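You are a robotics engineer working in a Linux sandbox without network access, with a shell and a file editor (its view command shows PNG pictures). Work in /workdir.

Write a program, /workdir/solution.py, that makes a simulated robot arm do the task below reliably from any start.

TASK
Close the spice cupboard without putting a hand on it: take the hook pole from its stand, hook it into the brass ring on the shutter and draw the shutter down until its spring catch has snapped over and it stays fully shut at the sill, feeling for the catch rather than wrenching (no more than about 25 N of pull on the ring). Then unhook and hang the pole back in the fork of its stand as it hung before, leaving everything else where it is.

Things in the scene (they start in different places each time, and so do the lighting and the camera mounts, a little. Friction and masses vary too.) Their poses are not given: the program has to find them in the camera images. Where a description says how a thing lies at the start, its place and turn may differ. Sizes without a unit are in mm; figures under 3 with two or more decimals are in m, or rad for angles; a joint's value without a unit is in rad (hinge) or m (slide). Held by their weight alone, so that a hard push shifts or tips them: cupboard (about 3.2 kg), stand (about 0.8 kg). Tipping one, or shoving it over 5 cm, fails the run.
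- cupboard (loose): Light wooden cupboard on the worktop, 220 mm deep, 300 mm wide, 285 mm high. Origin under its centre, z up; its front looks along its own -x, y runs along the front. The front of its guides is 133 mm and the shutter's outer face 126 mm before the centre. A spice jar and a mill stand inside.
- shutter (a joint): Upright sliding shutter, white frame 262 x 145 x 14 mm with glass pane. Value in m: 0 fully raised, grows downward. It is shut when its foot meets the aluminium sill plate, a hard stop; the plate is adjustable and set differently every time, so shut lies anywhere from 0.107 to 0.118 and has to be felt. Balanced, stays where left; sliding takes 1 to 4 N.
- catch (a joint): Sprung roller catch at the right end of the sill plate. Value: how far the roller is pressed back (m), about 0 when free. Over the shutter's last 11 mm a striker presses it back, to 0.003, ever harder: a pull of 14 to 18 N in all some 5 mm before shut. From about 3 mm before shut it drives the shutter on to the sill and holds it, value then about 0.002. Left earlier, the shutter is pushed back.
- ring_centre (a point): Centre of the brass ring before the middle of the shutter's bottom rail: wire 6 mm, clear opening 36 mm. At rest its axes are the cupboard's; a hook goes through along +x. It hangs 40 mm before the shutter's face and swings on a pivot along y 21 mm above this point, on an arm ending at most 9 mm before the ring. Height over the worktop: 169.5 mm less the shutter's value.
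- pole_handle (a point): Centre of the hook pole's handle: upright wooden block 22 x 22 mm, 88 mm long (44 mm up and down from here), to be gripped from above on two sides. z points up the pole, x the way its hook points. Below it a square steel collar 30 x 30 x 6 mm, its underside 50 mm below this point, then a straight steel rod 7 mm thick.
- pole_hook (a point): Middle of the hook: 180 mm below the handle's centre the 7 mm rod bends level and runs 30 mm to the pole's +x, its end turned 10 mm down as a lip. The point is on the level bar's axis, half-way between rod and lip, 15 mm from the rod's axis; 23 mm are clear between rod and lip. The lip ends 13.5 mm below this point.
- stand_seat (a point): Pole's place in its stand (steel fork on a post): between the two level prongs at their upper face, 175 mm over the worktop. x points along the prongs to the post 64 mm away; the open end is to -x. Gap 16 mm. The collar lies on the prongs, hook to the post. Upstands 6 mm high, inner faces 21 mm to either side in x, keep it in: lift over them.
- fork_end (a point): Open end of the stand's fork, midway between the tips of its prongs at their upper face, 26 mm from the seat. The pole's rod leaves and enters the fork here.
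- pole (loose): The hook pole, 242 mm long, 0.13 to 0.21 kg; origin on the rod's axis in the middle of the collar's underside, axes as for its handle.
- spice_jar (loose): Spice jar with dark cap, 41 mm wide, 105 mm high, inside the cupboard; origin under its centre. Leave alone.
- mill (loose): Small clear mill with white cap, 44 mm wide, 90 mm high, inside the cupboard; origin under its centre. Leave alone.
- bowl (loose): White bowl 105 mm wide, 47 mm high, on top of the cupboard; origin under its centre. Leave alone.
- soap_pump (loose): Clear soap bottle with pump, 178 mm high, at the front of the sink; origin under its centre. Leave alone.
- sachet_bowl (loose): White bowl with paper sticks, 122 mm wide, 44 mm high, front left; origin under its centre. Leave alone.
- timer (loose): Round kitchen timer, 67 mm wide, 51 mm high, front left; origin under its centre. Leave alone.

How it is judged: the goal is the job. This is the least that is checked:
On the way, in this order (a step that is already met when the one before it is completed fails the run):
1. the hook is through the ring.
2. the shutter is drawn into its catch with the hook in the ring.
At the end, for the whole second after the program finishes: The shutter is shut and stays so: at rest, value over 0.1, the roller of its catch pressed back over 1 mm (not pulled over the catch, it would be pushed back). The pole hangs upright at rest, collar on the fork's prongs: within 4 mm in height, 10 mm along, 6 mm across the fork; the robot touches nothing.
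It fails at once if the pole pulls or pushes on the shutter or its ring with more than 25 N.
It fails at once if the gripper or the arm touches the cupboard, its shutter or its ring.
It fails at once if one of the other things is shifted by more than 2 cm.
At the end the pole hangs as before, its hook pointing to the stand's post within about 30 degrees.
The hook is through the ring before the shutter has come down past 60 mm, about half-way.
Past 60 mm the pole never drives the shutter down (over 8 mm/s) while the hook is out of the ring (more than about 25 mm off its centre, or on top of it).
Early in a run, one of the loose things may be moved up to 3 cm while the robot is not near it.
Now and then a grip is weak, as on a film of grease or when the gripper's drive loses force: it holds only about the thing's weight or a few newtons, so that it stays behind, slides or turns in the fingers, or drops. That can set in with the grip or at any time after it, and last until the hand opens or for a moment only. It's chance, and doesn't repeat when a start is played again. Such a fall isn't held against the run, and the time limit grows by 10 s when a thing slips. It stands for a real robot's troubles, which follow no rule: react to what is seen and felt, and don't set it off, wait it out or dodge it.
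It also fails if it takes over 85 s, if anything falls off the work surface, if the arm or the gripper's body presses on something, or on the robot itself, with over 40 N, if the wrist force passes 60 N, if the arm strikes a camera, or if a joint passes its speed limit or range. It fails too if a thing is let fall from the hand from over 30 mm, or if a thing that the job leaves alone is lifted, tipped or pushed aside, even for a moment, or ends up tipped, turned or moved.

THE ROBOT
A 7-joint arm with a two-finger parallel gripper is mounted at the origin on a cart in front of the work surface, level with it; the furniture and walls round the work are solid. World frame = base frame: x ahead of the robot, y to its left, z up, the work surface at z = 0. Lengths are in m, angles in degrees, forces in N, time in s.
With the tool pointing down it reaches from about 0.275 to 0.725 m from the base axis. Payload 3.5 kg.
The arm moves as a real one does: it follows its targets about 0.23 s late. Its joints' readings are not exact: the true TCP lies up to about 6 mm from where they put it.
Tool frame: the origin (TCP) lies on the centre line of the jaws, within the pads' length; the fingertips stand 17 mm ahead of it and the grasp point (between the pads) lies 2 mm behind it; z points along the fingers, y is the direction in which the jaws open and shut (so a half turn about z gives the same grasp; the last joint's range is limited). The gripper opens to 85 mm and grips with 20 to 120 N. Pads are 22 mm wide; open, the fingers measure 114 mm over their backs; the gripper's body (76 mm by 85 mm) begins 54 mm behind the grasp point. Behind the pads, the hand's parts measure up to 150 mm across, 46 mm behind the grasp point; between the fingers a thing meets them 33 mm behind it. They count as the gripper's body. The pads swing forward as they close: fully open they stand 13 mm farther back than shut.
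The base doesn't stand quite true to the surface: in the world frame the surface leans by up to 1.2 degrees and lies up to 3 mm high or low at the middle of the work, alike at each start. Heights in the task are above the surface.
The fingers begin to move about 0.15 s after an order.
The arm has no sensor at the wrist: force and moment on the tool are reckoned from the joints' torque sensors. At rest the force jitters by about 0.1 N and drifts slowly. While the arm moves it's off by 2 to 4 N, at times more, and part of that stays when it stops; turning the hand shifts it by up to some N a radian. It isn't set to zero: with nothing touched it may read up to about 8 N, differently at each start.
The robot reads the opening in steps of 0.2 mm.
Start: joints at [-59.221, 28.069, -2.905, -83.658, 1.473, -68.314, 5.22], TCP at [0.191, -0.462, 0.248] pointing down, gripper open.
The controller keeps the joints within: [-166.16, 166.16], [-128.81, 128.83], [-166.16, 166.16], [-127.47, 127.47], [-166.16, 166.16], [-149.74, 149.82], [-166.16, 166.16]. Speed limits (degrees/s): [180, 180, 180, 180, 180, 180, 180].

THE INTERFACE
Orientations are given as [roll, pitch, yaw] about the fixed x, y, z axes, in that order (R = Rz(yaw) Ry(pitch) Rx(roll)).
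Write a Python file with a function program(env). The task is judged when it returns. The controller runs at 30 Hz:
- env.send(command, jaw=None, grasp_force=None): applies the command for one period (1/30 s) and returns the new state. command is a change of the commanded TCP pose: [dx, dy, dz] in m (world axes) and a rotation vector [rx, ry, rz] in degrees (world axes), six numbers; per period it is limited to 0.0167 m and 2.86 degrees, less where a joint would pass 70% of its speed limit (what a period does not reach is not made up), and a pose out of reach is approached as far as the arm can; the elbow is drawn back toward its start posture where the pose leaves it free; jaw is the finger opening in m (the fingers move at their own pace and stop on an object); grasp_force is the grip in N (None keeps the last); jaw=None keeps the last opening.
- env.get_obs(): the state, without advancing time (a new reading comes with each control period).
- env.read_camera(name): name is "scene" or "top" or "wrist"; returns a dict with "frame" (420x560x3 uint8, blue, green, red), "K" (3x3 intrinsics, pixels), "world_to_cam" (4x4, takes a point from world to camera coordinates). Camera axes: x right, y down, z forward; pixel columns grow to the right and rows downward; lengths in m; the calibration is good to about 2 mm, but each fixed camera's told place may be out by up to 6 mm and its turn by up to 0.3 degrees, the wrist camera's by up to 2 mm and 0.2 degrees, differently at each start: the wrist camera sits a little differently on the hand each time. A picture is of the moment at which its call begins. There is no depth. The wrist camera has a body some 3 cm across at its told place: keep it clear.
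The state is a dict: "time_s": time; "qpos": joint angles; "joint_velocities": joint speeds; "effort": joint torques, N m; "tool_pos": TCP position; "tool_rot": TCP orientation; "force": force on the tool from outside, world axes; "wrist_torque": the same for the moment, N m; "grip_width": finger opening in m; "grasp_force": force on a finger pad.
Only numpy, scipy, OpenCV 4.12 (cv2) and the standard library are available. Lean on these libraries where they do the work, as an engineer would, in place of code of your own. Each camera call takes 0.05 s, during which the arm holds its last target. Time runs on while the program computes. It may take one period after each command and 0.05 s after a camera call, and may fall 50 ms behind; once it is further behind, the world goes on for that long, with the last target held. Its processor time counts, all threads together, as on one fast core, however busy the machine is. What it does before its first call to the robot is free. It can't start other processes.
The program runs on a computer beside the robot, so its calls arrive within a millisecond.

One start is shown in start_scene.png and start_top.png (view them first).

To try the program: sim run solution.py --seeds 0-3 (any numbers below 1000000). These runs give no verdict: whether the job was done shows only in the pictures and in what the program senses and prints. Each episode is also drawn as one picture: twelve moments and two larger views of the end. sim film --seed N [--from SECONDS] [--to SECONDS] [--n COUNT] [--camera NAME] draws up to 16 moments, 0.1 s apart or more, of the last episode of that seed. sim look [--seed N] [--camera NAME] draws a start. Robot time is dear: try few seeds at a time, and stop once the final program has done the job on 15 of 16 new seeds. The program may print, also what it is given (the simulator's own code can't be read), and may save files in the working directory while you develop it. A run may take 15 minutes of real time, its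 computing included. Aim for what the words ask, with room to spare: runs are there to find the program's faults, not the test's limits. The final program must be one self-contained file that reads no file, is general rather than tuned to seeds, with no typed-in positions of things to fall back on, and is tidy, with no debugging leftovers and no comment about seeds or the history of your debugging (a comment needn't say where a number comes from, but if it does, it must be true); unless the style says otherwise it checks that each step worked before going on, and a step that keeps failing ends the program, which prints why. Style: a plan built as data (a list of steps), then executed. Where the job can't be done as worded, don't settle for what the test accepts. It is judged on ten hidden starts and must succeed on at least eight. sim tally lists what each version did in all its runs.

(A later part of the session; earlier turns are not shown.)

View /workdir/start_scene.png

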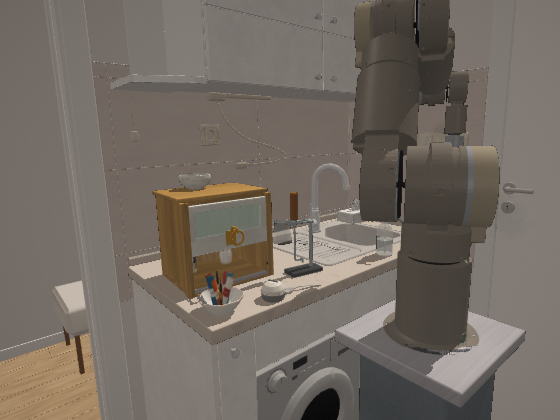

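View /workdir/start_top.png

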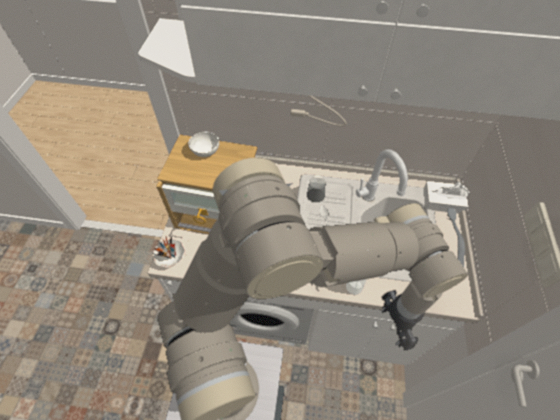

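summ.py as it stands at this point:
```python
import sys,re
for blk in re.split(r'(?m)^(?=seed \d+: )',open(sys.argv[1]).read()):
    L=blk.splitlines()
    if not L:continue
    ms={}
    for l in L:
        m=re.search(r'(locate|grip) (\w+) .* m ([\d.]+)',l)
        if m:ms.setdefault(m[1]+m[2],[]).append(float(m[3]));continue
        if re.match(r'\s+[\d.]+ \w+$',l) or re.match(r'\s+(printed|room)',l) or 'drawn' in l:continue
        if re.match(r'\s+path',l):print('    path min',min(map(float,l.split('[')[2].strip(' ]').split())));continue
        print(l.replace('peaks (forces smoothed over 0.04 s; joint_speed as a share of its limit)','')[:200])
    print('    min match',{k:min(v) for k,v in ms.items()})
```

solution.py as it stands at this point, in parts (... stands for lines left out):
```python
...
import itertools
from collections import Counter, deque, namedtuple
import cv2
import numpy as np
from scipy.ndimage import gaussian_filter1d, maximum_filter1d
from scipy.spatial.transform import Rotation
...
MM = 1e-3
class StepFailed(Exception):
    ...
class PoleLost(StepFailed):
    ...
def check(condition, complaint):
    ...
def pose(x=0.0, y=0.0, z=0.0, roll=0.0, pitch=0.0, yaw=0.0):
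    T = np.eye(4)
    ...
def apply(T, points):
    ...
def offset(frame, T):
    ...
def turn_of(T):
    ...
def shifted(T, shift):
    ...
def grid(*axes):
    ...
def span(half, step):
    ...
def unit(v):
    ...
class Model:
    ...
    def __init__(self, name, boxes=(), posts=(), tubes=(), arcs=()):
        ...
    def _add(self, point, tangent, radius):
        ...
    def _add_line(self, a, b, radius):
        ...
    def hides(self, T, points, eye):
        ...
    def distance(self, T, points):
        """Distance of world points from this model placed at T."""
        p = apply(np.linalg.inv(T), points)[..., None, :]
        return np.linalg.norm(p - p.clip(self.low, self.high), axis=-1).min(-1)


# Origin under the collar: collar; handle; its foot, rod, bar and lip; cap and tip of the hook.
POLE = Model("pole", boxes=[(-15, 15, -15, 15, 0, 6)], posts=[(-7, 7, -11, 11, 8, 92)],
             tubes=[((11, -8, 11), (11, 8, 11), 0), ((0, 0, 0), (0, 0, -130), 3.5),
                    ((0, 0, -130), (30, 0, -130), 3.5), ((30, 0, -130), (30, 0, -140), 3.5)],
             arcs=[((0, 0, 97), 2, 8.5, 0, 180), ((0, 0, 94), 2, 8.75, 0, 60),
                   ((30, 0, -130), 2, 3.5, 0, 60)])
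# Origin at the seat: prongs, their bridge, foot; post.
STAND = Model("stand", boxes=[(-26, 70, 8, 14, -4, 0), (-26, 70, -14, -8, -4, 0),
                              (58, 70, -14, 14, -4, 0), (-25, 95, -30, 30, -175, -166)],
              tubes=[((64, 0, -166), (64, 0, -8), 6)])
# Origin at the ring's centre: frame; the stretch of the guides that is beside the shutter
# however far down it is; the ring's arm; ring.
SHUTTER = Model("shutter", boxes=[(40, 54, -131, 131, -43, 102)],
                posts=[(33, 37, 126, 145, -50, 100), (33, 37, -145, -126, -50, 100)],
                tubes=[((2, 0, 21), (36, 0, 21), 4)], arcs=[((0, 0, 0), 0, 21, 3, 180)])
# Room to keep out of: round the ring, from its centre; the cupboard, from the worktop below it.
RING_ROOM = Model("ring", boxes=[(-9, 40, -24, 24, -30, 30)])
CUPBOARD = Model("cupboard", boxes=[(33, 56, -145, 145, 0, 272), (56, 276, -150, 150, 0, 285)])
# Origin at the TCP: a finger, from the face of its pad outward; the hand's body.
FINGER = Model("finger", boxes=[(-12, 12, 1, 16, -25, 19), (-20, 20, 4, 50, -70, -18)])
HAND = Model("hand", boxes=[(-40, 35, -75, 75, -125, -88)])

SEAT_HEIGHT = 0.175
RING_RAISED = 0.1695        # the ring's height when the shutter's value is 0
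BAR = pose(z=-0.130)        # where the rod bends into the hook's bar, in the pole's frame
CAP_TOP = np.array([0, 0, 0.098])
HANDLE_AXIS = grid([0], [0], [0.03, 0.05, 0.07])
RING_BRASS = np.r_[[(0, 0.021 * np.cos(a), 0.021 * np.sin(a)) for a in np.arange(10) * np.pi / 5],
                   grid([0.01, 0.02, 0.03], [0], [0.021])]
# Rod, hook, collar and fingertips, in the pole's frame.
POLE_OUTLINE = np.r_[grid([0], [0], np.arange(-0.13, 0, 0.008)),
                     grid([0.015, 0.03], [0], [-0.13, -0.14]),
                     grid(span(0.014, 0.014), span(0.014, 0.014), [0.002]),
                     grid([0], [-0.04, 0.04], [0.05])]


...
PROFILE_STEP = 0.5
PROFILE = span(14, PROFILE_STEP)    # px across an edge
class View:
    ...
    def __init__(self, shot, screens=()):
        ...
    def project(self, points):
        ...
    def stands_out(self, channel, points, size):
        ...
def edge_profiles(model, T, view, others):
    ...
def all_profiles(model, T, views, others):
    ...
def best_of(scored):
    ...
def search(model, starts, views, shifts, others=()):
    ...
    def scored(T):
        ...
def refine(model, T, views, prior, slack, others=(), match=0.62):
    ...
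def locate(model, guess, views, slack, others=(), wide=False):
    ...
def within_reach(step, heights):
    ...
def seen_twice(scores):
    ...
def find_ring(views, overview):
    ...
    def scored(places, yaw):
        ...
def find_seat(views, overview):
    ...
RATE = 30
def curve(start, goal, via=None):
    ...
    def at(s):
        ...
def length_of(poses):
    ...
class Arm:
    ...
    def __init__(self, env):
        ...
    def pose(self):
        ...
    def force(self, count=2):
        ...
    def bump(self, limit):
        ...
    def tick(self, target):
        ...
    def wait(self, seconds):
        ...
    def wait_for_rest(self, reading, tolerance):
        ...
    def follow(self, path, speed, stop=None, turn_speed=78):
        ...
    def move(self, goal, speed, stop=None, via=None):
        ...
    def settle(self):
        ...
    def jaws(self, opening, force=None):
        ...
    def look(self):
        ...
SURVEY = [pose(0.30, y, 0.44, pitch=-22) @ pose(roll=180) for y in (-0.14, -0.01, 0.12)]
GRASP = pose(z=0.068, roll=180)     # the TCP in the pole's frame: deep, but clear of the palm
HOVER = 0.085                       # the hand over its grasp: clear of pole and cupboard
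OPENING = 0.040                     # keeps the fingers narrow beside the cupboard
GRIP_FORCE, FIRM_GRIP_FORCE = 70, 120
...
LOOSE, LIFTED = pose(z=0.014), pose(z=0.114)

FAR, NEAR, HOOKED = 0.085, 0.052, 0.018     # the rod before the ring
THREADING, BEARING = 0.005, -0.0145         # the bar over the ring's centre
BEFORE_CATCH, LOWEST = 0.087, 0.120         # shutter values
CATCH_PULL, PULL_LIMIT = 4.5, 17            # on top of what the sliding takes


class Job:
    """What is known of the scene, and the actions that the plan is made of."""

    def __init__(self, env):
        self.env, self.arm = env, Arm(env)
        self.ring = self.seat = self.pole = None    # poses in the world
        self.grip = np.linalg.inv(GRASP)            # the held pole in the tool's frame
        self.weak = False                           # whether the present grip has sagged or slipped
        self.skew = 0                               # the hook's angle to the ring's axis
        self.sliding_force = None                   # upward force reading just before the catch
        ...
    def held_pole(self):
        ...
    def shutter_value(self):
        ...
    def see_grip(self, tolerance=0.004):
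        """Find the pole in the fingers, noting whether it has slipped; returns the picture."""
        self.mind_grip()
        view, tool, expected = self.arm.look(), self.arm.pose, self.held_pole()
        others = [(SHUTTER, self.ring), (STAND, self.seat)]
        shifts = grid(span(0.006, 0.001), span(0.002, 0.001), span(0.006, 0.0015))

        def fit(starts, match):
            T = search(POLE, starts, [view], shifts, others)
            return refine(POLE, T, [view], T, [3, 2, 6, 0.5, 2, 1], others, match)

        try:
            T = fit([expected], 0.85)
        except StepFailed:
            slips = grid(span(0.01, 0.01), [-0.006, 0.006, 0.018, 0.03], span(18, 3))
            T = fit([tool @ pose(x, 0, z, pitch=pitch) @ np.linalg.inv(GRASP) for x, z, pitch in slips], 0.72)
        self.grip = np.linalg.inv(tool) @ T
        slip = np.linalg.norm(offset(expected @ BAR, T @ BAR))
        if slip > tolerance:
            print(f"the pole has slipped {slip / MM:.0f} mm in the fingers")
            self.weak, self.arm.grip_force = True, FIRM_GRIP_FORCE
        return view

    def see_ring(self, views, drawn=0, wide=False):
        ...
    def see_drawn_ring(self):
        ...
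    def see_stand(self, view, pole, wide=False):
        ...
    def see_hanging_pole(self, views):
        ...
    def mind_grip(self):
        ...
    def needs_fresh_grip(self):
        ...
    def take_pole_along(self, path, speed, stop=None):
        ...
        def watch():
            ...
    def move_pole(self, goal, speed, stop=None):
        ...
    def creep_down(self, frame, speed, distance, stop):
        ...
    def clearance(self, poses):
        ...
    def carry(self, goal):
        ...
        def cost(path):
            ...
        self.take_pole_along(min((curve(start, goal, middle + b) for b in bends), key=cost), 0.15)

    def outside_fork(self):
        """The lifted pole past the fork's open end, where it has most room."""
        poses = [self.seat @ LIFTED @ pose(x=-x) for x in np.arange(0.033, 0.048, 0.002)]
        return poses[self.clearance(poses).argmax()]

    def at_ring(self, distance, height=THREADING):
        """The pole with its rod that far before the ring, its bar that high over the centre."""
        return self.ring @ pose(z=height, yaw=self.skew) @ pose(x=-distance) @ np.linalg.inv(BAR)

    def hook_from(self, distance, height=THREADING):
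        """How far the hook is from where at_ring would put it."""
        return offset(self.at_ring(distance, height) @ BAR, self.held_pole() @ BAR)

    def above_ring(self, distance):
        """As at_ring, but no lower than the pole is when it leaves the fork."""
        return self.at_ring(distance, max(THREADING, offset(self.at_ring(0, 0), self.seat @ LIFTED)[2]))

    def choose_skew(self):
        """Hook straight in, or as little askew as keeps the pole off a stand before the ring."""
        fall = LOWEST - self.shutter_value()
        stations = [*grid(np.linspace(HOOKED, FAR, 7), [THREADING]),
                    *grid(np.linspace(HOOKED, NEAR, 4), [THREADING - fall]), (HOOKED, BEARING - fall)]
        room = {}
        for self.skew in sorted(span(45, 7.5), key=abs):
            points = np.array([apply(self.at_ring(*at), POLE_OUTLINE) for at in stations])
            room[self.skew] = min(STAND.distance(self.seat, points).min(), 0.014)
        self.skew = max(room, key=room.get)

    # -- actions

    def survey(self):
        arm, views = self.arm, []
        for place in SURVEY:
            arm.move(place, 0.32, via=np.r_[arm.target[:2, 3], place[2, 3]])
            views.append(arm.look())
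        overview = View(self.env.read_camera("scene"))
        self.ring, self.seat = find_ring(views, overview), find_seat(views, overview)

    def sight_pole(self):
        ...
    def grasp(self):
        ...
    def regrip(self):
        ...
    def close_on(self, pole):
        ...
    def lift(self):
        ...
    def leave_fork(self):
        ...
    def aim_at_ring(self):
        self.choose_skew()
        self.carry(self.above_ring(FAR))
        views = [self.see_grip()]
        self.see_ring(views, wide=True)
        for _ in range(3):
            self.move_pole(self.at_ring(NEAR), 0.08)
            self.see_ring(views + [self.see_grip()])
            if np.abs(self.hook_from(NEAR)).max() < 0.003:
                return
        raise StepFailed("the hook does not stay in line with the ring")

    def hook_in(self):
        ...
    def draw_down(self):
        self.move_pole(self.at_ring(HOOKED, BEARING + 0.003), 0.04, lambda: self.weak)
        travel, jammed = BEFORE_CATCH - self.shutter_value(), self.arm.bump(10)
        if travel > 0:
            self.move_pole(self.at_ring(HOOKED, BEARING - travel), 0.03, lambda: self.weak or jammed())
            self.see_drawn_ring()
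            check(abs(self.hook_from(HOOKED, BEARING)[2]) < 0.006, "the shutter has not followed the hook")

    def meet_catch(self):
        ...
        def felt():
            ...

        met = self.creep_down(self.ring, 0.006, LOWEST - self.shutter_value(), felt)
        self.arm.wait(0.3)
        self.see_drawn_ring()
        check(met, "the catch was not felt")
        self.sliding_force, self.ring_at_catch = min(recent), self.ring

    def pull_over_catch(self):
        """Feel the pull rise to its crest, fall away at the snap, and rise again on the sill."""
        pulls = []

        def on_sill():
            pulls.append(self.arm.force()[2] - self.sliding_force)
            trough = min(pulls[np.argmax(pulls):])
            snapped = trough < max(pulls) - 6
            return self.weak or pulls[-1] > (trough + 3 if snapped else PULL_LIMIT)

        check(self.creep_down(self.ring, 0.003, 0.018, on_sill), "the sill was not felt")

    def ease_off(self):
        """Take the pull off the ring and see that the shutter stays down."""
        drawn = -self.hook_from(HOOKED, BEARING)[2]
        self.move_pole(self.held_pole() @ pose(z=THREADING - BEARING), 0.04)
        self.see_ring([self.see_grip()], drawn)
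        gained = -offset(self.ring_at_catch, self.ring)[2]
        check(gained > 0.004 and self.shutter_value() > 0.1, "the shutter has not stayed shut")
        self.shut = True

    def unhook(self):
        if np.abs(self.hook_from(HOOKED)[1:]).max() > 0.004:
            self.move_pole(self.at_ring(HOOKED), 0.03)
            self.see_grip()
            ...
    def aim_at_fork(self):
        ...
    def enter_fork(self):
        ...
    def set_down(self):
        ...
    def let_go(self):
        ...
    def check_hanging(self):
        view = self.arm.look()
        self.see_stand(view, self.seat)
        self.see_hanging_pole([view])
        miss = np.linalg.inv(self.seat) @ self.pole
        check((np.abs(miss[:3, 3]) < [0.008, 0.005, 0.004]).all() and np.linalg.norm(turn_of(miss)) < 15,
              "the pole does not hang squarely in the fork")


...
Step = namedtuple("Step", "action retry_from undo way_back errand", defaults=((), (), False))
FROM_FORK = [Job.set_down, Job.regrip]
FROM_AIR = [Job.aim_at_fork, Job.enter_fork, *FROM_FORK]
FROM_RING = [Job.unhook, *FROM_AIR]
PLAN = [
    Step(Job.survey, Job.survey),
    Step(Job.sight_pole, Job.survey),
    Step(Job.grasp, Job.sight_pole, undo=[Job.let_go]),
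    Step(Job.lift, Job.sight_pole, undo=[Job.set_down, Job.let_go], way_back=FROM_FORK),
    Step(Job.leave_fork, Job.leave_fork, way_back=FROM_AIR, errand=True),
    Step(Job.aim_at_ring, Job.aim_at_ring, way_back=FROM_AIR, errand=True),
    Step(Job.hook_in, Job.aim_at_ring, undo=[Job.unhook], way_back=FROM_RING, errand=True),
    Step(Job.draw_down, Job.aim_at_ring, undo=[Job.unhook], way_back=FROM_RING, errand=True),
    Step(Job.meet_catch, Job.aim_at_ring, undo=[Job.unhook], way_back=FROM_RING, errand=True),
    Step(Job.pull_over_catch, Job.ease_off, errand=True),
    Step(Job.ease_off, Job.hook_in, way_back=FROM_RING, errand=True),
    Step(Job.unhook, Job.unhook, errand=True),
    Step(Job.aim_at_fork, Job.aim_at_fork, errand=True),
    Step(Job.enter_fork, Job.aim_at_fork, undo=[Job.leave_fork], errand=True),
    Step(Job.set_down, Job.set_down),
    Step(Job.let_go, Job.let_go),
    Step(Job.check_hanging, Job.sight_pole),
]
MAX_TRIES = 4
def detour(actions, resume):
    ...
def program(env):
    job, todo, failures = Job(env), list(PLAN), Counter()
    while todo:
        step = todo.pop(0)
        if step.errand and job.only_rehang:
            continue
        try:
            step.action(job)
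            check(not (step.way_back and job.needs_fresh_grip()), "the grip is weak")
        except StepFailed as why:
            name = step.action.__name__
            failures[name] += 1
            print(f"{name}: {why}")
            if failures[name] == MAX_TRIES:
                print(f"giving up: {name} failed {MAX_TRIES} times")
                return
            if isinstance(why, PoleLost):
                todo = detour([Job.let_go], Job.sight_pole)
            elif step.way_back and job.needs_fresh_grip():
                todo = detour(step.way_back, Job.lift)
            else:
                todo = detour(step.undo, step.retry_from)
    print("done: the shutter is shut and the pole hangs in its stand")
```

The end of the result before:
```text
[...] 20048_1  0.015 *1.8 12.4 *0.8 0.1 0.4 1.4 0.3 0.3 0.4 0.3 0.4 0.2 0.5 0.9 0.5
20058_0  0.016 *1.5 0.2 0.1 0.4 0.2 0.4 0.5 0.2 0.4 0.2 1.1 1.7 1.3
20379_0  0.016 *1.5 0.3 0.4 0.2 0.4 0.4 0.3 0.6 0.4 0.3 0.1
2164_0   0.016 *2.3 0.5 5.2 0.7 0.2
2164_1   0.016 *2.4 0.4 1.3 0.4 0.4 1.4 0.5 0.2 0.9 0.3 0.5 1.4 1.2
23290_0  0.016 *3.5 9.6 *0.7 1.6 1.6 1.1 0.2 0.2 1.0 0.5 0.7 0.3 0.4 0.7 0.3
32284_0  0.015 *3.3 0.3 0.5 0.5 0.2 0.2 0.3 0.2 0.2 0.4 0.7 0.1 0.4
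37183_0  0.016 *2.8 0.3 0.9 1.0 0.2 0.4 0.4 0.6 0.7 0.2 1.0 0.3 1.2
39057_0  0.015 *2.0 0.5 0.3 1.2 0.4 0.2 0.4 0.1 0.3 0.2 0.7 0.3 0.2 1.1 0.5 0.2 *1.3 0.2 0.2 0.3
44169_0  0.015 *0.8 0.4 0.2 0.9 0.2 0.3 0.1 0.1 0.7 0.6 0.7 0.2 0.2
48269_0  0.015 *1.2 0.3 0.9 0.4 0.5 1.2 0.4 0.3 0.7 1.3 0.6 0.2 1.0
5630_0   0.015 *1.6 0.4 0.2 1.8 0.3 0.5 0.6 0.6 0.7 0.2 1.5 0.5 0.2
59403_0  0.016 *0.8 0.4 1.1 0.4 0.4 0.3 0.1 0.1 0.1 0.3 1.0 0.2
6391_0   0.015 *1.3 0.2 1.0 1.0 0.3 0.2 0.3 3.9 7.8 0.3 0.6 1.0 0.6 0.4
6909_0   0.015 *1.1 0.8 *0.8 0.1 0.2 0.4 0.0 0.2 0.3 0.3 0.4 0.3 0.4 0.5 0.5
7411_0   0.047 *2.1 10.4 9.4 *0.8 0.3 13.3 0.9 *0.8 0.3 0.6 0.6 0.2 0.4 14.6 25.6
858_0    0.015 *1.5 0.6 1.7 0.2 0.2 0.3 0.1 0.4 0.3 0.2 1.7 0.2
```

```bash
cd /workdir; for k in draw_down meet_catch; do cat > inj_$k.py <<E
def _weak(job):job.arm.opening=0.0219
HOOKS['$k']=_weak
E
cat solution.py devtail.py inj_$k.py > dev_$k.py; done
sim run dev_draw_down.py --seeds 34 > data/oa.txt 2>&1; sim run dev_meet_catch.py --seeds 35 > data/ob.txt 2>&1; for k in a b; do python3 summ.py data/o$k.txt; grep -E "^ +[0-9.]+ [a-z_]+$" data/o$k.txt | tr -s ' \n' ' '; echo; done
```

```text
seed 34: ran (80.33 s, 3.52 s of it while the program computed)
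  : {'wrist_N': 11.37, 'joint_speed': 0.34}
         skew 0.0 seat in ring [ -82. -229.   38.]
         carry clearance 15
         miss [0.3 0.7 0.3] value 0.0871
         miss [0.3 0.7 1. ] value 0.0882
    meet_catch: the grip is weak
         carry clearance 15
         touch [0.2 0.8 1.8]
         skew 0.0 seat in ring [ -78. -230.   93.]
         carry clearance 14
         miss [ 1.2  0.7 -0.4] value 0.1014
         crest 12.2 96
         gained 0.0100 value 0.1114
         carry clearance 15
         touch [0.1 0.4 0.8]
         hangs [-0.4  0.7 -0.2] [ 0.4 -0.4  0.2]
    done: the shutter is shut and the pole hangs in its stand
    grip force [(14.6, 68), (29.4, 24), (29.4, 9), (43.4, 0), (44.5, 68), (77.0, 0)]
    q [ -61.  -27.  -21. -113.   -9.  -83.  -33.] [ 34.  29.  23. -74.  13. -61. 103.]
    log 64371_0
1 run
    min match {'locateSHUTTER': 0.83, 'locateSTAND': 0.86, 'locatePOLE': 0.88}
 0.00 survey 6.27 sight_pole 10.74 grasp 14.68 lift 17.31 leave_fork 19.36 aim_at_ring 23.92 hook_in 25.62 draw_down 29.14 meet_catch 29.66 unhook 33.88 aim_at_fork 36.54 enter_fork 38.51 set_down 43.27 regrip 44.54 lift 47.17 leave_fork 48.73 aim_at_ring 53.66 hook_in 55.62 draw_down 56.64 meet_catch 59.64 pull_over_catch 62.89 ease_off 64.03 unhook 67.26 aim_at_fork 69.99 enter_fork 71.88 set_down 76.88 let_go 78.84 check_hanging 
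seed 35: ran (79.59 s, 3.62 s of it while the program computed)
  : {'wrist_N': 11.87, 'joint_speed': 0.34}
         skew 0.0 seat in ring [ -36. -165.   52.]
         carry clearance 13
         miss [0.  0.8 1. ] value 0.0880
         miss [0.2 1.  0.8] value 0.1066
         crest 7.4 5
    ease_off: the shutter has not stayed shut
         carry clearance 14
         touch [0.  0.7 2.5]
         skew 0.0 seat in ring [ -32. -165.  111.]
         carry clearance 15
         miss [0.8 0.5 0.5] value 0.1068
         crest 14.2 96
         gained 0.0104 value 0.1172
         carry clearance 14
         touch [0.  0.8 1.5]
         hangs [-0.2  1.3 -0.1] [ 0.1 -0.4 -0.8]
    done: the shutter is shut and the pole hangs in its stand
    grip force [(14.7, 68), (32.0, 25), (32.0, 9), (45.2, 0), (46.3, 68), (76.3, 0)]
    q [ -61.  -27.  -17. -113.  -10.  -83.  -33.] [ 30.  31.  23. -74.  13. -61. 113.]
    log 22549_0
1 run
    min match {'locateSHUTTER': 0.86, 'locateSTAND': 0.81, 'locatePOLE': 0.87}
 0.00 survey 6.27 sight_pole 10.81 grasp 14.73 lift 17.50 leave_fork 18.98 aim_at_ring 23.33 hook_in 25.10 draw_down 28.18 meet_catch 31.80 pull_over_catch 32.02 ease_off 33.15 unhook 36.25 aim_at_fork 38.85 enter_fork 40.67 set_down 45.07 regrip 46.40 lift 49.03 leave_fork 50.62 aim_at_ring 55.72 hook_in 57.28 draw_down 58.27 meet_catch 59.33 pull_over_catch 62.58 ease_off 63.72 unhook 66.98 aim_at_fork 69.58 enter_fork 71.53 set_down 76.12 let_go 78.12 check_hanging
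```

```bash
cd /workdir; python3 - <<'E'
s=open('solution.py').read()
def rep(a,b,n=1):
    global s
    assert s.count(a)==n,(a,s.count(a))
    s=s.replace(a,b)
def body(name,new):
    global s
    a=s.index(f"    def {name}(");b=s.index("\n    def ",a+5)
    c=s.find("\n    # --",a,b)
    s=s[:a]+new.strip("\n")+"\n"+s[(c if c>0 else b):]
rep('''

class Job:
''','''

def pole_at(ring, skew, distance, height):
    """The pole with its rod that far before the ring, its bar that high over the centre."""
    return ring @ pose(z=height, yaw=skew) @ pose(x=-distance) @ np.linalg.inv(BAR)


class Job:
''')
body("at_ring",'''
    def at_ring(self, distance, height=THREADING):
        return pole_at(self.ring, self.skew, distance, height)
''')
body("choose_skew",'''
    def choose_skew(self):
        """Hook straight in or, past a stand before the ring, askew from its fork's open end."""
        fall = LOWEST - self.shutter_value()
        stations = [*grid(np.linspace(HOOKED, FAR, 7), [THREADING]),
                    *grid(np.linspace(HOOKED, NEAR, 4), [THREADING - fall]),
                    (HOOKED, BEARING - fall)]

        def room(skew):
            poses = [pole_at(self.ring, skew, *station) for station in stations]
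            points = np.array([apply(T, POLE_OUTLINE) for T in poses])
            return min(STAND.distance(self.seat, points).min(), 0.014)

        side = np.sign(self.ring[:3, 1] @ self.seat[:3, 0])
        self.skew = max(side * np.linspace(0, 45, 7), key=room)
''')
body("pull_over_catch",'''
    def pull_over_catch(self):
        """Feel the pull rise to its crest, fall away at the snap, and rise again on the sill."""
        pulls = []

        def trough():
            return min(pulls[np.argmax(pulls):])

        def snapped():
            return trough() < max(pulls) - 6

        def enough():
            pulls.append(self.arm.force()[2] - self.sliding_force)
            return self.weak or pulls[-1] > (trough() + 3 if snapped() else PULL_LIMIT)

        stopped = self.creep_down(self.ring, 0.003, 0.018, enough)
        check(snapped(), "the catch was not felt to snap")
        check(stopped, "the sill was not felt")
        print(f"the catch snapped over after {max(pulls):.1f} N on top of the sliding")
''')
rep('''        self.shut = True
''','''        print(f"the shutter stays shut, {gained / MM:.1f} mm past where it met the catch")
        self.shut = True
''')
rep('''        miss = np.linalg.inv(self.seat) @ self.pole
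        check((np.abs(miss[:3, 3]) < [0.008, 0.005, 0.004]).all() and np.linalg.norm(turn_of(miss)) < 15,
              "the pole does not hang squarely in the fork")
''','''        miss = np.abs(offset(self.seat, self.pole))
        askew = np.linalg.norm(turn_of(np.linalg.inv(self.seat) @ self.pole))
        check((miss < [0.008, 0.005, 0.004]).all() and askew < 15,
              "the pole does not hang squarely in the fork")
        print(f"the pole hangs {miss.max() / MM:.1f} mm and {askew:.0f} degrees from its seat")
''')
rep('print("done: the shutter is shut and the pole hangs in its stand")','print("done")')
rep('''            slips = grid(span(0.01, 0.01), [-0.006, 0.006, 0.018, 0.03], span(18, 3))
            T = fit([tool @ pose(x, 0, z, pitch=pitch) @ np.linalg.inv(GRASP) for x, z, pitch in slips], 0.72)
''','''            slips = grid(span(0.01, 0.01), [-0.006, 0.006, 0.018, 0.03], span(18, 3))
            T = fit([tool @ pose(x, 0, z, pitch=a) @ np.linalg.inv(GRASP) for x, z, a in slips], 0.72)
''')
rep('''            check(abs(self.hook_from(HOOKED, BEARING)[2]) < 0.006, "the shutter has not followed the hook")''','''            check(abs(self.hook_from(HOOKED, BEARING)[2]) < 0.006,
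                  "the shutter has not followed the hook")''')
rep("# Rod, hook, collar and fingertips, in","# Rod, hook, collar and fingertips, in")
open('solution.py','w').write(s)
E
awk 'length>104{print FILENAME": "FNR": "length}' solution.py; wc -l solution.py; sed -n '/^# -* the job/,$p' solution.py; python3 t4.py | sed -n 9,24p
```

```text
824 solution.py
# ---------------------------------------------------------------- the job

SURVEY = [pose(0.30, y, 0.44, pitch=-22) @ pose(roll=180) for y in (-0.14, -0.01, 0.12)]

GRASP = pose(z=0.068, roll=180)     # the TCP in the pole's frame: deep, but clear of the palm
HOVER = 0.085                       # the hand over its grasp: clear of pole and cupboard
OPENING = 0.040                     # keeps the fingers narrow beside the cupboard
GRIP_FORCE, FIRM_GRIP_FORCE = 70, 120

# The pole in the seat's frame: just over the upstands; and with its collar higher than the
# cupboard, which may stand close to the fork's end, while its hook is still under the prongs.
LOOSE, LIFTED = pose(z=0.014), pose(z=0.114)

FAR, NEAR, HOOKED = 0.085, 0.052, 0.018     # the rod before the ring
THREADING, BEARING = 0.005, -0.0145         # the bar over the ring's centre
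BEFORE_CATCH, LOWEST = 0.087, 0.120         # shutter values
CATCH_PULL, PULL_LIMIT = 4.5, 17            # on top of what the sliding takes


def pole_at(ring, skew, distance, height):
    """The pole with its rod that far before the ring, its bar that high over the centre."""
    return ring @ pose(z=height, yaw=skew) @ pose(x=-distance) @ np.linalg.inv(BAR)


class Job:
    """What is known of the scene, and the actions that the plan is made of."""

    def __init__(self, env):
        self.env, self.arm = env, Arm(env)
        self.ring = self.seat = self.pole = None    # poses in the world
        self.grip = np.linalg.inv(GRASP)            # the held pole in the tool's frame
        self.weak = False                           # whether the present grip has sagged or slipped
        self.skew = 0                               # the hook's angle to the ring's axis
        self.sliding_force = None                   # upward force reading just before the catch
        self.ring_at_catch = None
        self.shut = self.only_rehang = False

    # -- looking

    def held_pole(self):
        return self.arm.pose @ self.grip

    def shutter_value(self):
        return RING_RAISED - SEAT_HEIGHT - offset(self.seat, self.ring)[2]

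    def see_grip(self, tolerance=0.004):
        """Find the pole in the fingers, noting whether it has slipped; returns the picture."""
        self.mind_grip()
        view, tool, expected = self.arm.look(), self.arm.pose, self.held_pole()
        others = [(SHUTTER, self.ring), (STAND, self.seat)]
        shifts = grid(span(0.006, 0.001), span(0.002, 0.001), span(0.006, 0.0015))

        def fit(starts, match):
            T = search(POLE, starts, [view], shifts, others)
            return refine(POLE, T, [view], T, [3, 2, 6, 0.5, 2, 1], others, match)

        try:
            T = fit([expected], 0.85)
        except StepFailed:
            slips = grid(span(0.01, 0.01), [-0.006, 0.006, 0.018, 0.03], span(18, 3))
            T = fit([tool @ pose(x, 0, z, pitch=a) @ np.linalg.inv(GRASP) for x, z, a in slips], 0.72)
        self.grip = np.linalg.inv(tool) @ T
        slip = np.linalg.norm(offset(expected @ BAR, T @ BAR))
        if slip > tolerance:
            print(f"the pole has slipped {slip / MM:.0f} mm in the fingers")
            self.weak, self.arm.grip_force = True, FIRM_GRIP_FORCE
        return view

    def see_ring(self, views, drawn=0, wide=False):
        """Find the ring again, expecting it to have been drawn down by that much."""
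        slack = [30, 30, 9 if drawn else 3, 0.5, 0.5, 4]
        others = [(POLE, self.held_pole()), (STAND, self.seat)]
        self.ring = locate(SHUTTER, self.ring @ pose(z=-drawn), views, slack, others, wide)

    def see_drawn_ring(self):
        view = self.see_grip()
        self.see_ring([view], drawn=max(0, -self.hook_from(HOOKED, BEARING)[2]))

    def see_stand(self, view, pole, wide=False):
        slack = [30, 30, 1, 0.5, 0.5, 4]
        self.seat = locate(STAND, self.seat, [view], slack, [(POLE, pole)], wide)

    def see_hanging_pole(self, views):
        stand = [(STAND, self.seat)]
        starts = [self.seat @ pose(yaw=yaw) for yaw in span(24, 6)]
        rough = search(POLE, starts, views, grid(*[span(0.008, 0.002)] * 2, [0]), stand)
        self.pole = locate(POLE, rough, views, [5, 4, 1, 1, 1, 8], stand)

    # -- moving the pole

    def mind_grip(self):
        """Stop if the pole is gone; tighten the fingers if their force sags."""
        if self.arm.state["grip_width"] < 0.016:
            raise PoleLost("the pole has left the hand")
        if self.arm.state["grasp_force"] < 0.93 * GRIP_FORCE:
            self.weak, self.arm.grip_force = True, FIRM_GRIP_FORCE

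    def needs_fresh_grip(self):
        return self.weak and not self.shut

    def take_pole_along(self, path, speed, stop=None):
        to_tool = np.linalg.inv(self.grip)

        def watch():
            self.mind_grip()
            return stop and stop()

        arrived = self.arm.follow(lambda s: path(s) @ to_tool, speed, watch, turn_speed=60)
        self.arm.settle()
        return arrived

    def move_pole(self, goal, speed, stop=None):
        return self.take_pole_along(curve(self.arm.target @ self.grip, goal), speed, stop)

    def creep_down(self, frame, speed, distance, stop):
        """Go down the frame's axis until stop(); returns whether that came within the distance."""
        for _ in range(round(distance / speed * RATE)):
            self.mind_grip()
            if stop():
                return True
            self.arm.tick(shifted(self.arm.target, -frame[:3, 2] * speed / RATE))
        return False

    def clearance(self, poses):
        """Least distance of the pole and the fingertips from stand and cupboard, at each pose."""
        points = np.array([apply(T, POLE_OUTLINE) for T in poses])
        under_ring = self.ring @ pose(z=self.shutter_value() - RING_RAISED)
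        things = (STAND, self.seat), (RING_ROOM, self.ring), (CUPBOARD, under_ring)
        return np.min([model.distance(T, points) for model, T in things], (0, 2))

    def carry(self, goal):
        """Take the pole to the goal on a curve that keeps off the stand and the cupboard."""
        start = self.arm.target @ self.grip
        stations = (1 - np.cos(np.linspace(0, np.pi, 18)[1:-1])) / 2

        def cost(path):
            poses = [path(s) for s in stations]
            return length_of(poses) + 5 * np.mean(np.exp(-self.clearance(poses) / 0.008))

        middle = np.r_[(start[:2, 3] + goal[:2, 3]) / 2, (self.seat @ LIFTED)[2, 3]]
        bends = grid(span(0.105, 0.035), span(0.12, 0.06), [0])
        self.take_pole_along(min((curve(start, goal, middle + b) for b in bends), key=cost), 0.15)

    def outside_fork(self):
        """The lifted pole past the fork's open end, where it has most room."""
        poses = [self.seat @ LIFTED @ pose(x=-x) for x in np.arange(0.033, 0.048, 0.002)]
        return poses[self.clearance(poses).argmax()]

    def at_ring(self, distance, height=THREADING):
        return pole_at(self.ring, self.skew, distance, height)

    def hook_from(self, distance, height=THREADING):
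        """How far the hook is from where at_ring would put it."""
        return offset(self.at_ring(distance, height) @ BAR, self.held_pole() @ BAR)

    def above_ring(self, distance):
        """As at_ring, but no lower than the pole is when it leaves the fork."""
        return self.at_ring(distance, max(THREADING, offset(self.at_ring(0, 0), self.seat @ LIFTED)[2]))

    def choose_skew(self):
        """Hook straight in or, past a stand before the ring, askew from its fork's open end."""
        fall = LOWEST - self.shutter_value()
        stations = [*grid(np.linspace(HOOKED, FAR, 7), [THREADING]),
                    *grid(np.linspace(HOOKED, NEAR, 4), [THREADING - fall]),
                    (HOOKED, BEARING - fall)]

        def room(skew):
            poses = [pole_at(self.ring, skew, *station) for station in stations]
            points = np.array([apply(T, POLE_OUTLINE) for T in poses])
            return min(STAND.distance(self.seat, points).min(), 0.014)

        side = np.sign(self.ring[:3, 1] @ self.seat[:3, 0])
        self.skew = max(side * np.linspace(0, 45, 7), key=room)

    # -- actions

    def survey(self):
        arm, views = self.arm, []
        for place in SURVEY:
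            arm.move(place, 0.32, via=np.r_[arm.target[:2, 3], place[2, 3]])
            views.append(arm.look())
        overview = View(self.env.read_camera("scene"))
        self.ring, self.seat = find_ring(views, overview), find_seat(views, overview)

    def sight_pole(self):
        arm, views = self.arm, []
        arm.opening = OPENING
        for x, y in ((-0.03, -0.04), (0, 0)):
            arm.move(self.seat @ pose(x, y, HOVER) @ GRASP, 0.2)
            views.append(arm.look())
        self.seat = locate(STAND, self.seat, views, [30, 30, 3, 1, 1, 10], wide=True)
        self.see_hanging_pole(views)

    def grasp(self):
        arm, self.only_rehang = self.arm, self.shut
        arm.follow(curve(arm.target, self.pole @ pose(z=0.05) @ GRASP), 0.1)
        self.close_on(self.pole)

    def regrip(self):
        self.arm.jaws(OPENING)
        self.close_on(self.seat)

    def close_on(self, pole):
        arm = self.arm
        check(arm.move(pole @ GRASP, 0.06, arm.bump(10)), "the fingers struck something")
        arm.jaws(0, GRIP_FORCE)
        check(0.018 < arm.state["grip_width"] < 0.025, "the handle is not square between the pads")
        self.grip, self.weak = np.linalg.inv(GRASP), False
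        self.see_grip(tolerance=np.inf)

    def lift(self):
        for height, speed in ((LOOSE, 0.04), (LIFTED, 0.12)):
            self.move_pole(self.seat @ height, speed)
            view = self.see_grip()
            check(abs(offset(self.seat @ height, self.held_pole())[2]) < 0.004,
                  "the pole has stayed behind")
            check(not self.weak, "the grip is weak")
        self.see_stand(view, self.held_pole())

    def leave_fork(self):
        check(self.move_pole(self.outside_fork(), 0.05, self.arm.bump(6)), "the pole struck something")

    def aim_at_ring(self):
        self.choose_skew()
        self.carry(self.above_ring(FAR))
        views = [self.see_grip()]
        self.see_ring(views, wide=True)
        for _ in range(3):
            self.move_pole(self.at_ring(NEAR), 0.08)
            self.see_ring(views + [self.see_grip()])
            if np.abs(self.hook_from(NEAR)).max() < 0.003:
                return
        raise StepFailed("the hook does not stay in line with the ring")

    def hook_in(self):
        check(self.move_pole(self.at_ring(HOOKED), 0.04, self.arm.bump(6)), "the hook struck something")
        self.see_grip()
        ahead, aside, above = self.hook_from(HOOKED)
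        check(max(abs(ahead), abs(aside)) < 0.005 and -0.022 < above < 0.006,
              "the hook is not through the ring")

    def draw_down(self):
        self.move_pole(self.at_ring(HOOKED, BEARING + 0.003), 0.04, lambda: self.weak)
        travel, jammed = BEFORE_CATCH - self.shutter_value(), self.arm.bump(10)
        if travel > 0:
            self.move_pole(self.at_ring(HOOKED, BEARING - travel), 0.03, lambda: self.weak or jammed())
            self.see_drawn_ring()
            check(abs(self.hook_from(HOOKED, BEARING)[2]) < 0.006,
                  "the shutter has not followed the hook")

    def meet_catch(self):
        recent = deque(maxlen=RATE * 2 // 3)

        def felt():
            recent.append(self.arm.force()[2])
            return self.weak or recent[-1] > min(recent) + CATCH_PULL

        met = self.creep_down(self.ring, 0.006, LOWEST - self.shutter_value(), felt)
        self.arm.wait(0.3)
        self.see_drawn_ring()
        check(met, "the catch was not felt")
        self.sliding_force, self.ring_at_catch = min(recent), self.ring

    def pull_over_catch(self):
        """Feel the pull rise to its crest, fall away at the snap, and rise again on the sill."""
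        pulls = []

        def trough():
            return min(pulls[np.argmax(pulls):])

        def snapped():
            return trough() < max(pulls) - 6

        def enough():
            pulls.append(self.arm.force()[2] - self.sliding_force)
            return self.weak or pulls[-1] > (trough() + 3 if snapped() else PULL_LIMIT)

        stopped = self.creep_down(self.ring, 0.003, 0.018, enough)
        check(snapped(), "the catch was not felt to snap")
        check(stopped, "the sill was not felt")
        print(f"the catch snapped over after {max(pulls):.1f} N on top of the sliding")

    def ease_off(self):
        """Take the pull off the ring and see that the shutter stays down."""
        drawn = -self.hook_from(HOOKED, BEARING)[2]
        self.move_pole(self.held_pole() @ pose(z=THREADING - BEARING), 0.04)
        self.see_ring([self.see_grip()], drawn)
        gained = -offset(self.ring_at_catch, self.ring)[2]
        check(gained > 0.004 and self.shutter_value() > 0.1, "the shutter has not stayed shut")
        print(f"the shutter stays shut, {gained / MM:.1f} mm past where it met the catch")
        self.shut = True

    def unhook(self):
        if np.abs(self.hook_from(HOOKED)[1:]).max() > 0.004:
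            self.move_pole(self.at_ring(HOOKED), 0.03)
            self.see_grip()
            check(abs(self.hook_from(HOOKED)[2]) < 0.005, "the hook does not rise off the ring")
        check(self.move_pole(self.at_ring(NEAR), 0.04, self.arm.bump(6)), "the hook is caught")
        self.see_grip()
        check(self.hook_from(NEAR)[0] < 0.008, "the hook is still in the ring")
        self.move_pole(self.above_ring(NEAR + 0.004), 0.12)

    def aim_at_fork(self):
        self.carry(self.outside_fork())
        for attempt in range(3):
            self.see_stand(self.see_grip(), self.held_pole(), wide=attempt == 0)
            goal = self.outside_fork()
            if (np.abs(offset(goal, self.held_pole())) < [0.006, 0.002, 0.003]).all():
                return
            self.move_pole(goal, 0.04)
        raise StepFailed("the rod does not stay in line with the fork")

    def enter_fork(self):
        check(self.move_pole(self.seat @ LIFTED, 0.05, self.arm.bump(6)), "the pole struck the stand")
        self.see_stand(self.see_grip(), self.held_pole())
        check(np.abs(offset(self.seat, self.held_pole())[:2]).max() < 0.005,
              "the pole is not over its seat")

    def set_down(self):
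        arm = self.arm
        if offset(self.seat @ LOOSE, self.held_pole())[2] > 0.005:
            self.move_pole(self.seat @ LOOSE, 0.1)
            self.see_stand(self.see_grip(), self.held_pole())
        if offset(self.seat, self.held_pole())[2] < 0.004:
            return
        self.move_pole(self.seat @ pose(z=0.005), 0.03)
        rest = arm.force(5)[2]
        if not self.creep_down(self.seat, 0.004, 0.012, lambda: arm.force()[2] > rest + 3):
            self.see_grip()
            check(offset(self.seat, self.held_pole())[2] < 0.004, "the collar has not met the prongs")
        arm.tick(shifted(arm.target, [0, 0, 0.0005]))

    def let_go(self):
        arm = self.arm
        arm.jaws(OPENING)
        check(arm.state["grip_width"] > 0.03, "the fingers have not opened")
        height = max(arm.target[2, 3], (self.seat @ pose(z=HOVER) @ GRASP)[2, 3])
        arm.move(shifted(arm.target, [0, 0, height - arm.target[2, 3]]), 0.12)

    def check_hanging(self):
        view = self.arm.look()
        self.see_stand(view, self.seat)
        self.see_hanging_pole([view])
        miss = np.abs(offset(self.seat, self.pole))
        askew = np.linalg.norm(turn_of(np.linalg.inv(self.seat) @ self.pole))
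        check((miss < [0.008, 0.005, 0.004]).all() and askew < 15,
              "the pole does not hang squarely in the fork")
        print(f"the pole hangs {miss.max() / MM:.1f} mm and {askew:.0f} degrees from its seat")


# ---------------------------------------------------------------- the plan

# undo, retry_from: when the step's check fails, what is done first and where the plan goes on.
# way_back: how the pole gets a fresh grip in its stand if the grip is weak after this step,
#     since it would slide and wedge in the hand under the pull of the catch.
# errand: left out when the pole is taken up again only to hang it better.
Step = namedtuple("Step", "action retry_from undo way_back errand", defaults=((), (), False))
FROM_FORK = [Job.set_down, Job.regrip]
FROM_AIR = [Job.aim_at_fork, Job.enter_fork, *FROM_FORK]
FROM_RING = [Job.unhook, *FROM_AIR]
PLAN = [
    Step(Job.survey, Job.survey),
    Step(Job.sight_pole, Job.survey),
    Step(Job.grasp, Job.sight_pole, undo=[Job.let_go]),
    Step(Job.lift, Job.sight_pole, undo=[Job.set_down, Job.let_go], way_back=FROM_FORK),
    Step(Job.leave_fork, Job.leave_fork, way_back=FROM_AIR, errand=True),
    Step(Job.aim_at_ring, Job.aim_at_ring, way_back=FROM_AIR, errand=True),
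    Step(Job.hook_in, Job.aim_at_ring, undo=[Job.unhook], way_back=FROM_RING, errand=True),
    Step(Job.draw_down, Job.aim_at_ring, undo=[Job.unhook], way_back=FROM_RING, errand=True),
    Step(Job.meet_catch, Job.aim_at_ring, undo=[Job.unhook], way_back=FROM_RING, errand=True),
    Step(Job.pull_over_catch, Job.ease_off, errand=True),
    Step(Job.ease_off, Job.hook_in, way_back=FROM_RING, errand=True),
    Step(Job.unhook, Job.unhook, errand=True),
    Step(Job.aim_at_fork, Job.aim_at_fork, errand=True),
    Step(Job.enter_fork, Job.aim_at_fork, undo=[Job.leave_fork], errand=True),
    Step(Job.set_down, Job.set_down),
    Step(Job.let_go, Job.let_go),
    Step(Job.check_hanging, Job.sight_pole),
]
MAX_TRIES = 4


def detour(actions, resume):
    """The given actions, each repeated with those after it if it fails, then the plan from resume."""
    steps = [Step(action, resume, undo=actions[k:]) for k, action in enumerate(actions)]
    return steps + PLAN[[step.action for step in PLAN].index(resume):]


def program(env):
    job, todo, failures = Job(env), list(PLAN), Counter()
    while todo:
        step = todo.pop(0)
        if step.errand and job.only_rehang:
            continue
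        try:
            step.action(job)
            check(not (step.way_back and job.needs_fresh_grip()), "the grip is weak")
        except StepFailed as why:
            name = step.action.__name__
            failures[name] += 1
            print(f"{name}: {why}")
            if failures[name] == MAX_TRIES:
                print(f"giving up: {name} failed {MAX_TRIES} times")
                return
            if isinstance(why, PoleLost):
                todo = detour([Job.let_go], Job.sight_pole)
            elif step.way_back and job.needs_fresh_grip():
                todo = detour(step.way_back, Job.lift)
            else:
                todo = detour(step.undo, step.retry_from)
    print("done")
0 
 [[   5.    5.  152.   -0.   18.   27.   51. -198.]
 [   6.    6.  161.   -0.   18.   22.   82. -195.]
 [   7.    7.  158.   -0.   16.   14.   62. -200.]
 [   7.    7.  162.   -0.   27.   37.   69. -203.]]
1 
 [[   5.    5.  152.   -0.   18.   27.   51. -198.]
 [   6.    6.  161.   -0.   18.   22.   82. -195.]
 [   7.    7.  158.   -0.   16.   14.   62. -200.]
 [   7.    7.  162.   -0.   27.   37.   69. -203.]]
2 
 [[ 12.   7.   2. -38.  49.  32. -48.  17.]
 [ 14.  13.   4. -45.  50.  35. -53.   4.]
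 [ 13.  15.   4. -15.  22.  15. -23. -37.]
 [ 10.   9.   6. -30.  55.  41. -59.  -4.]]
5
```

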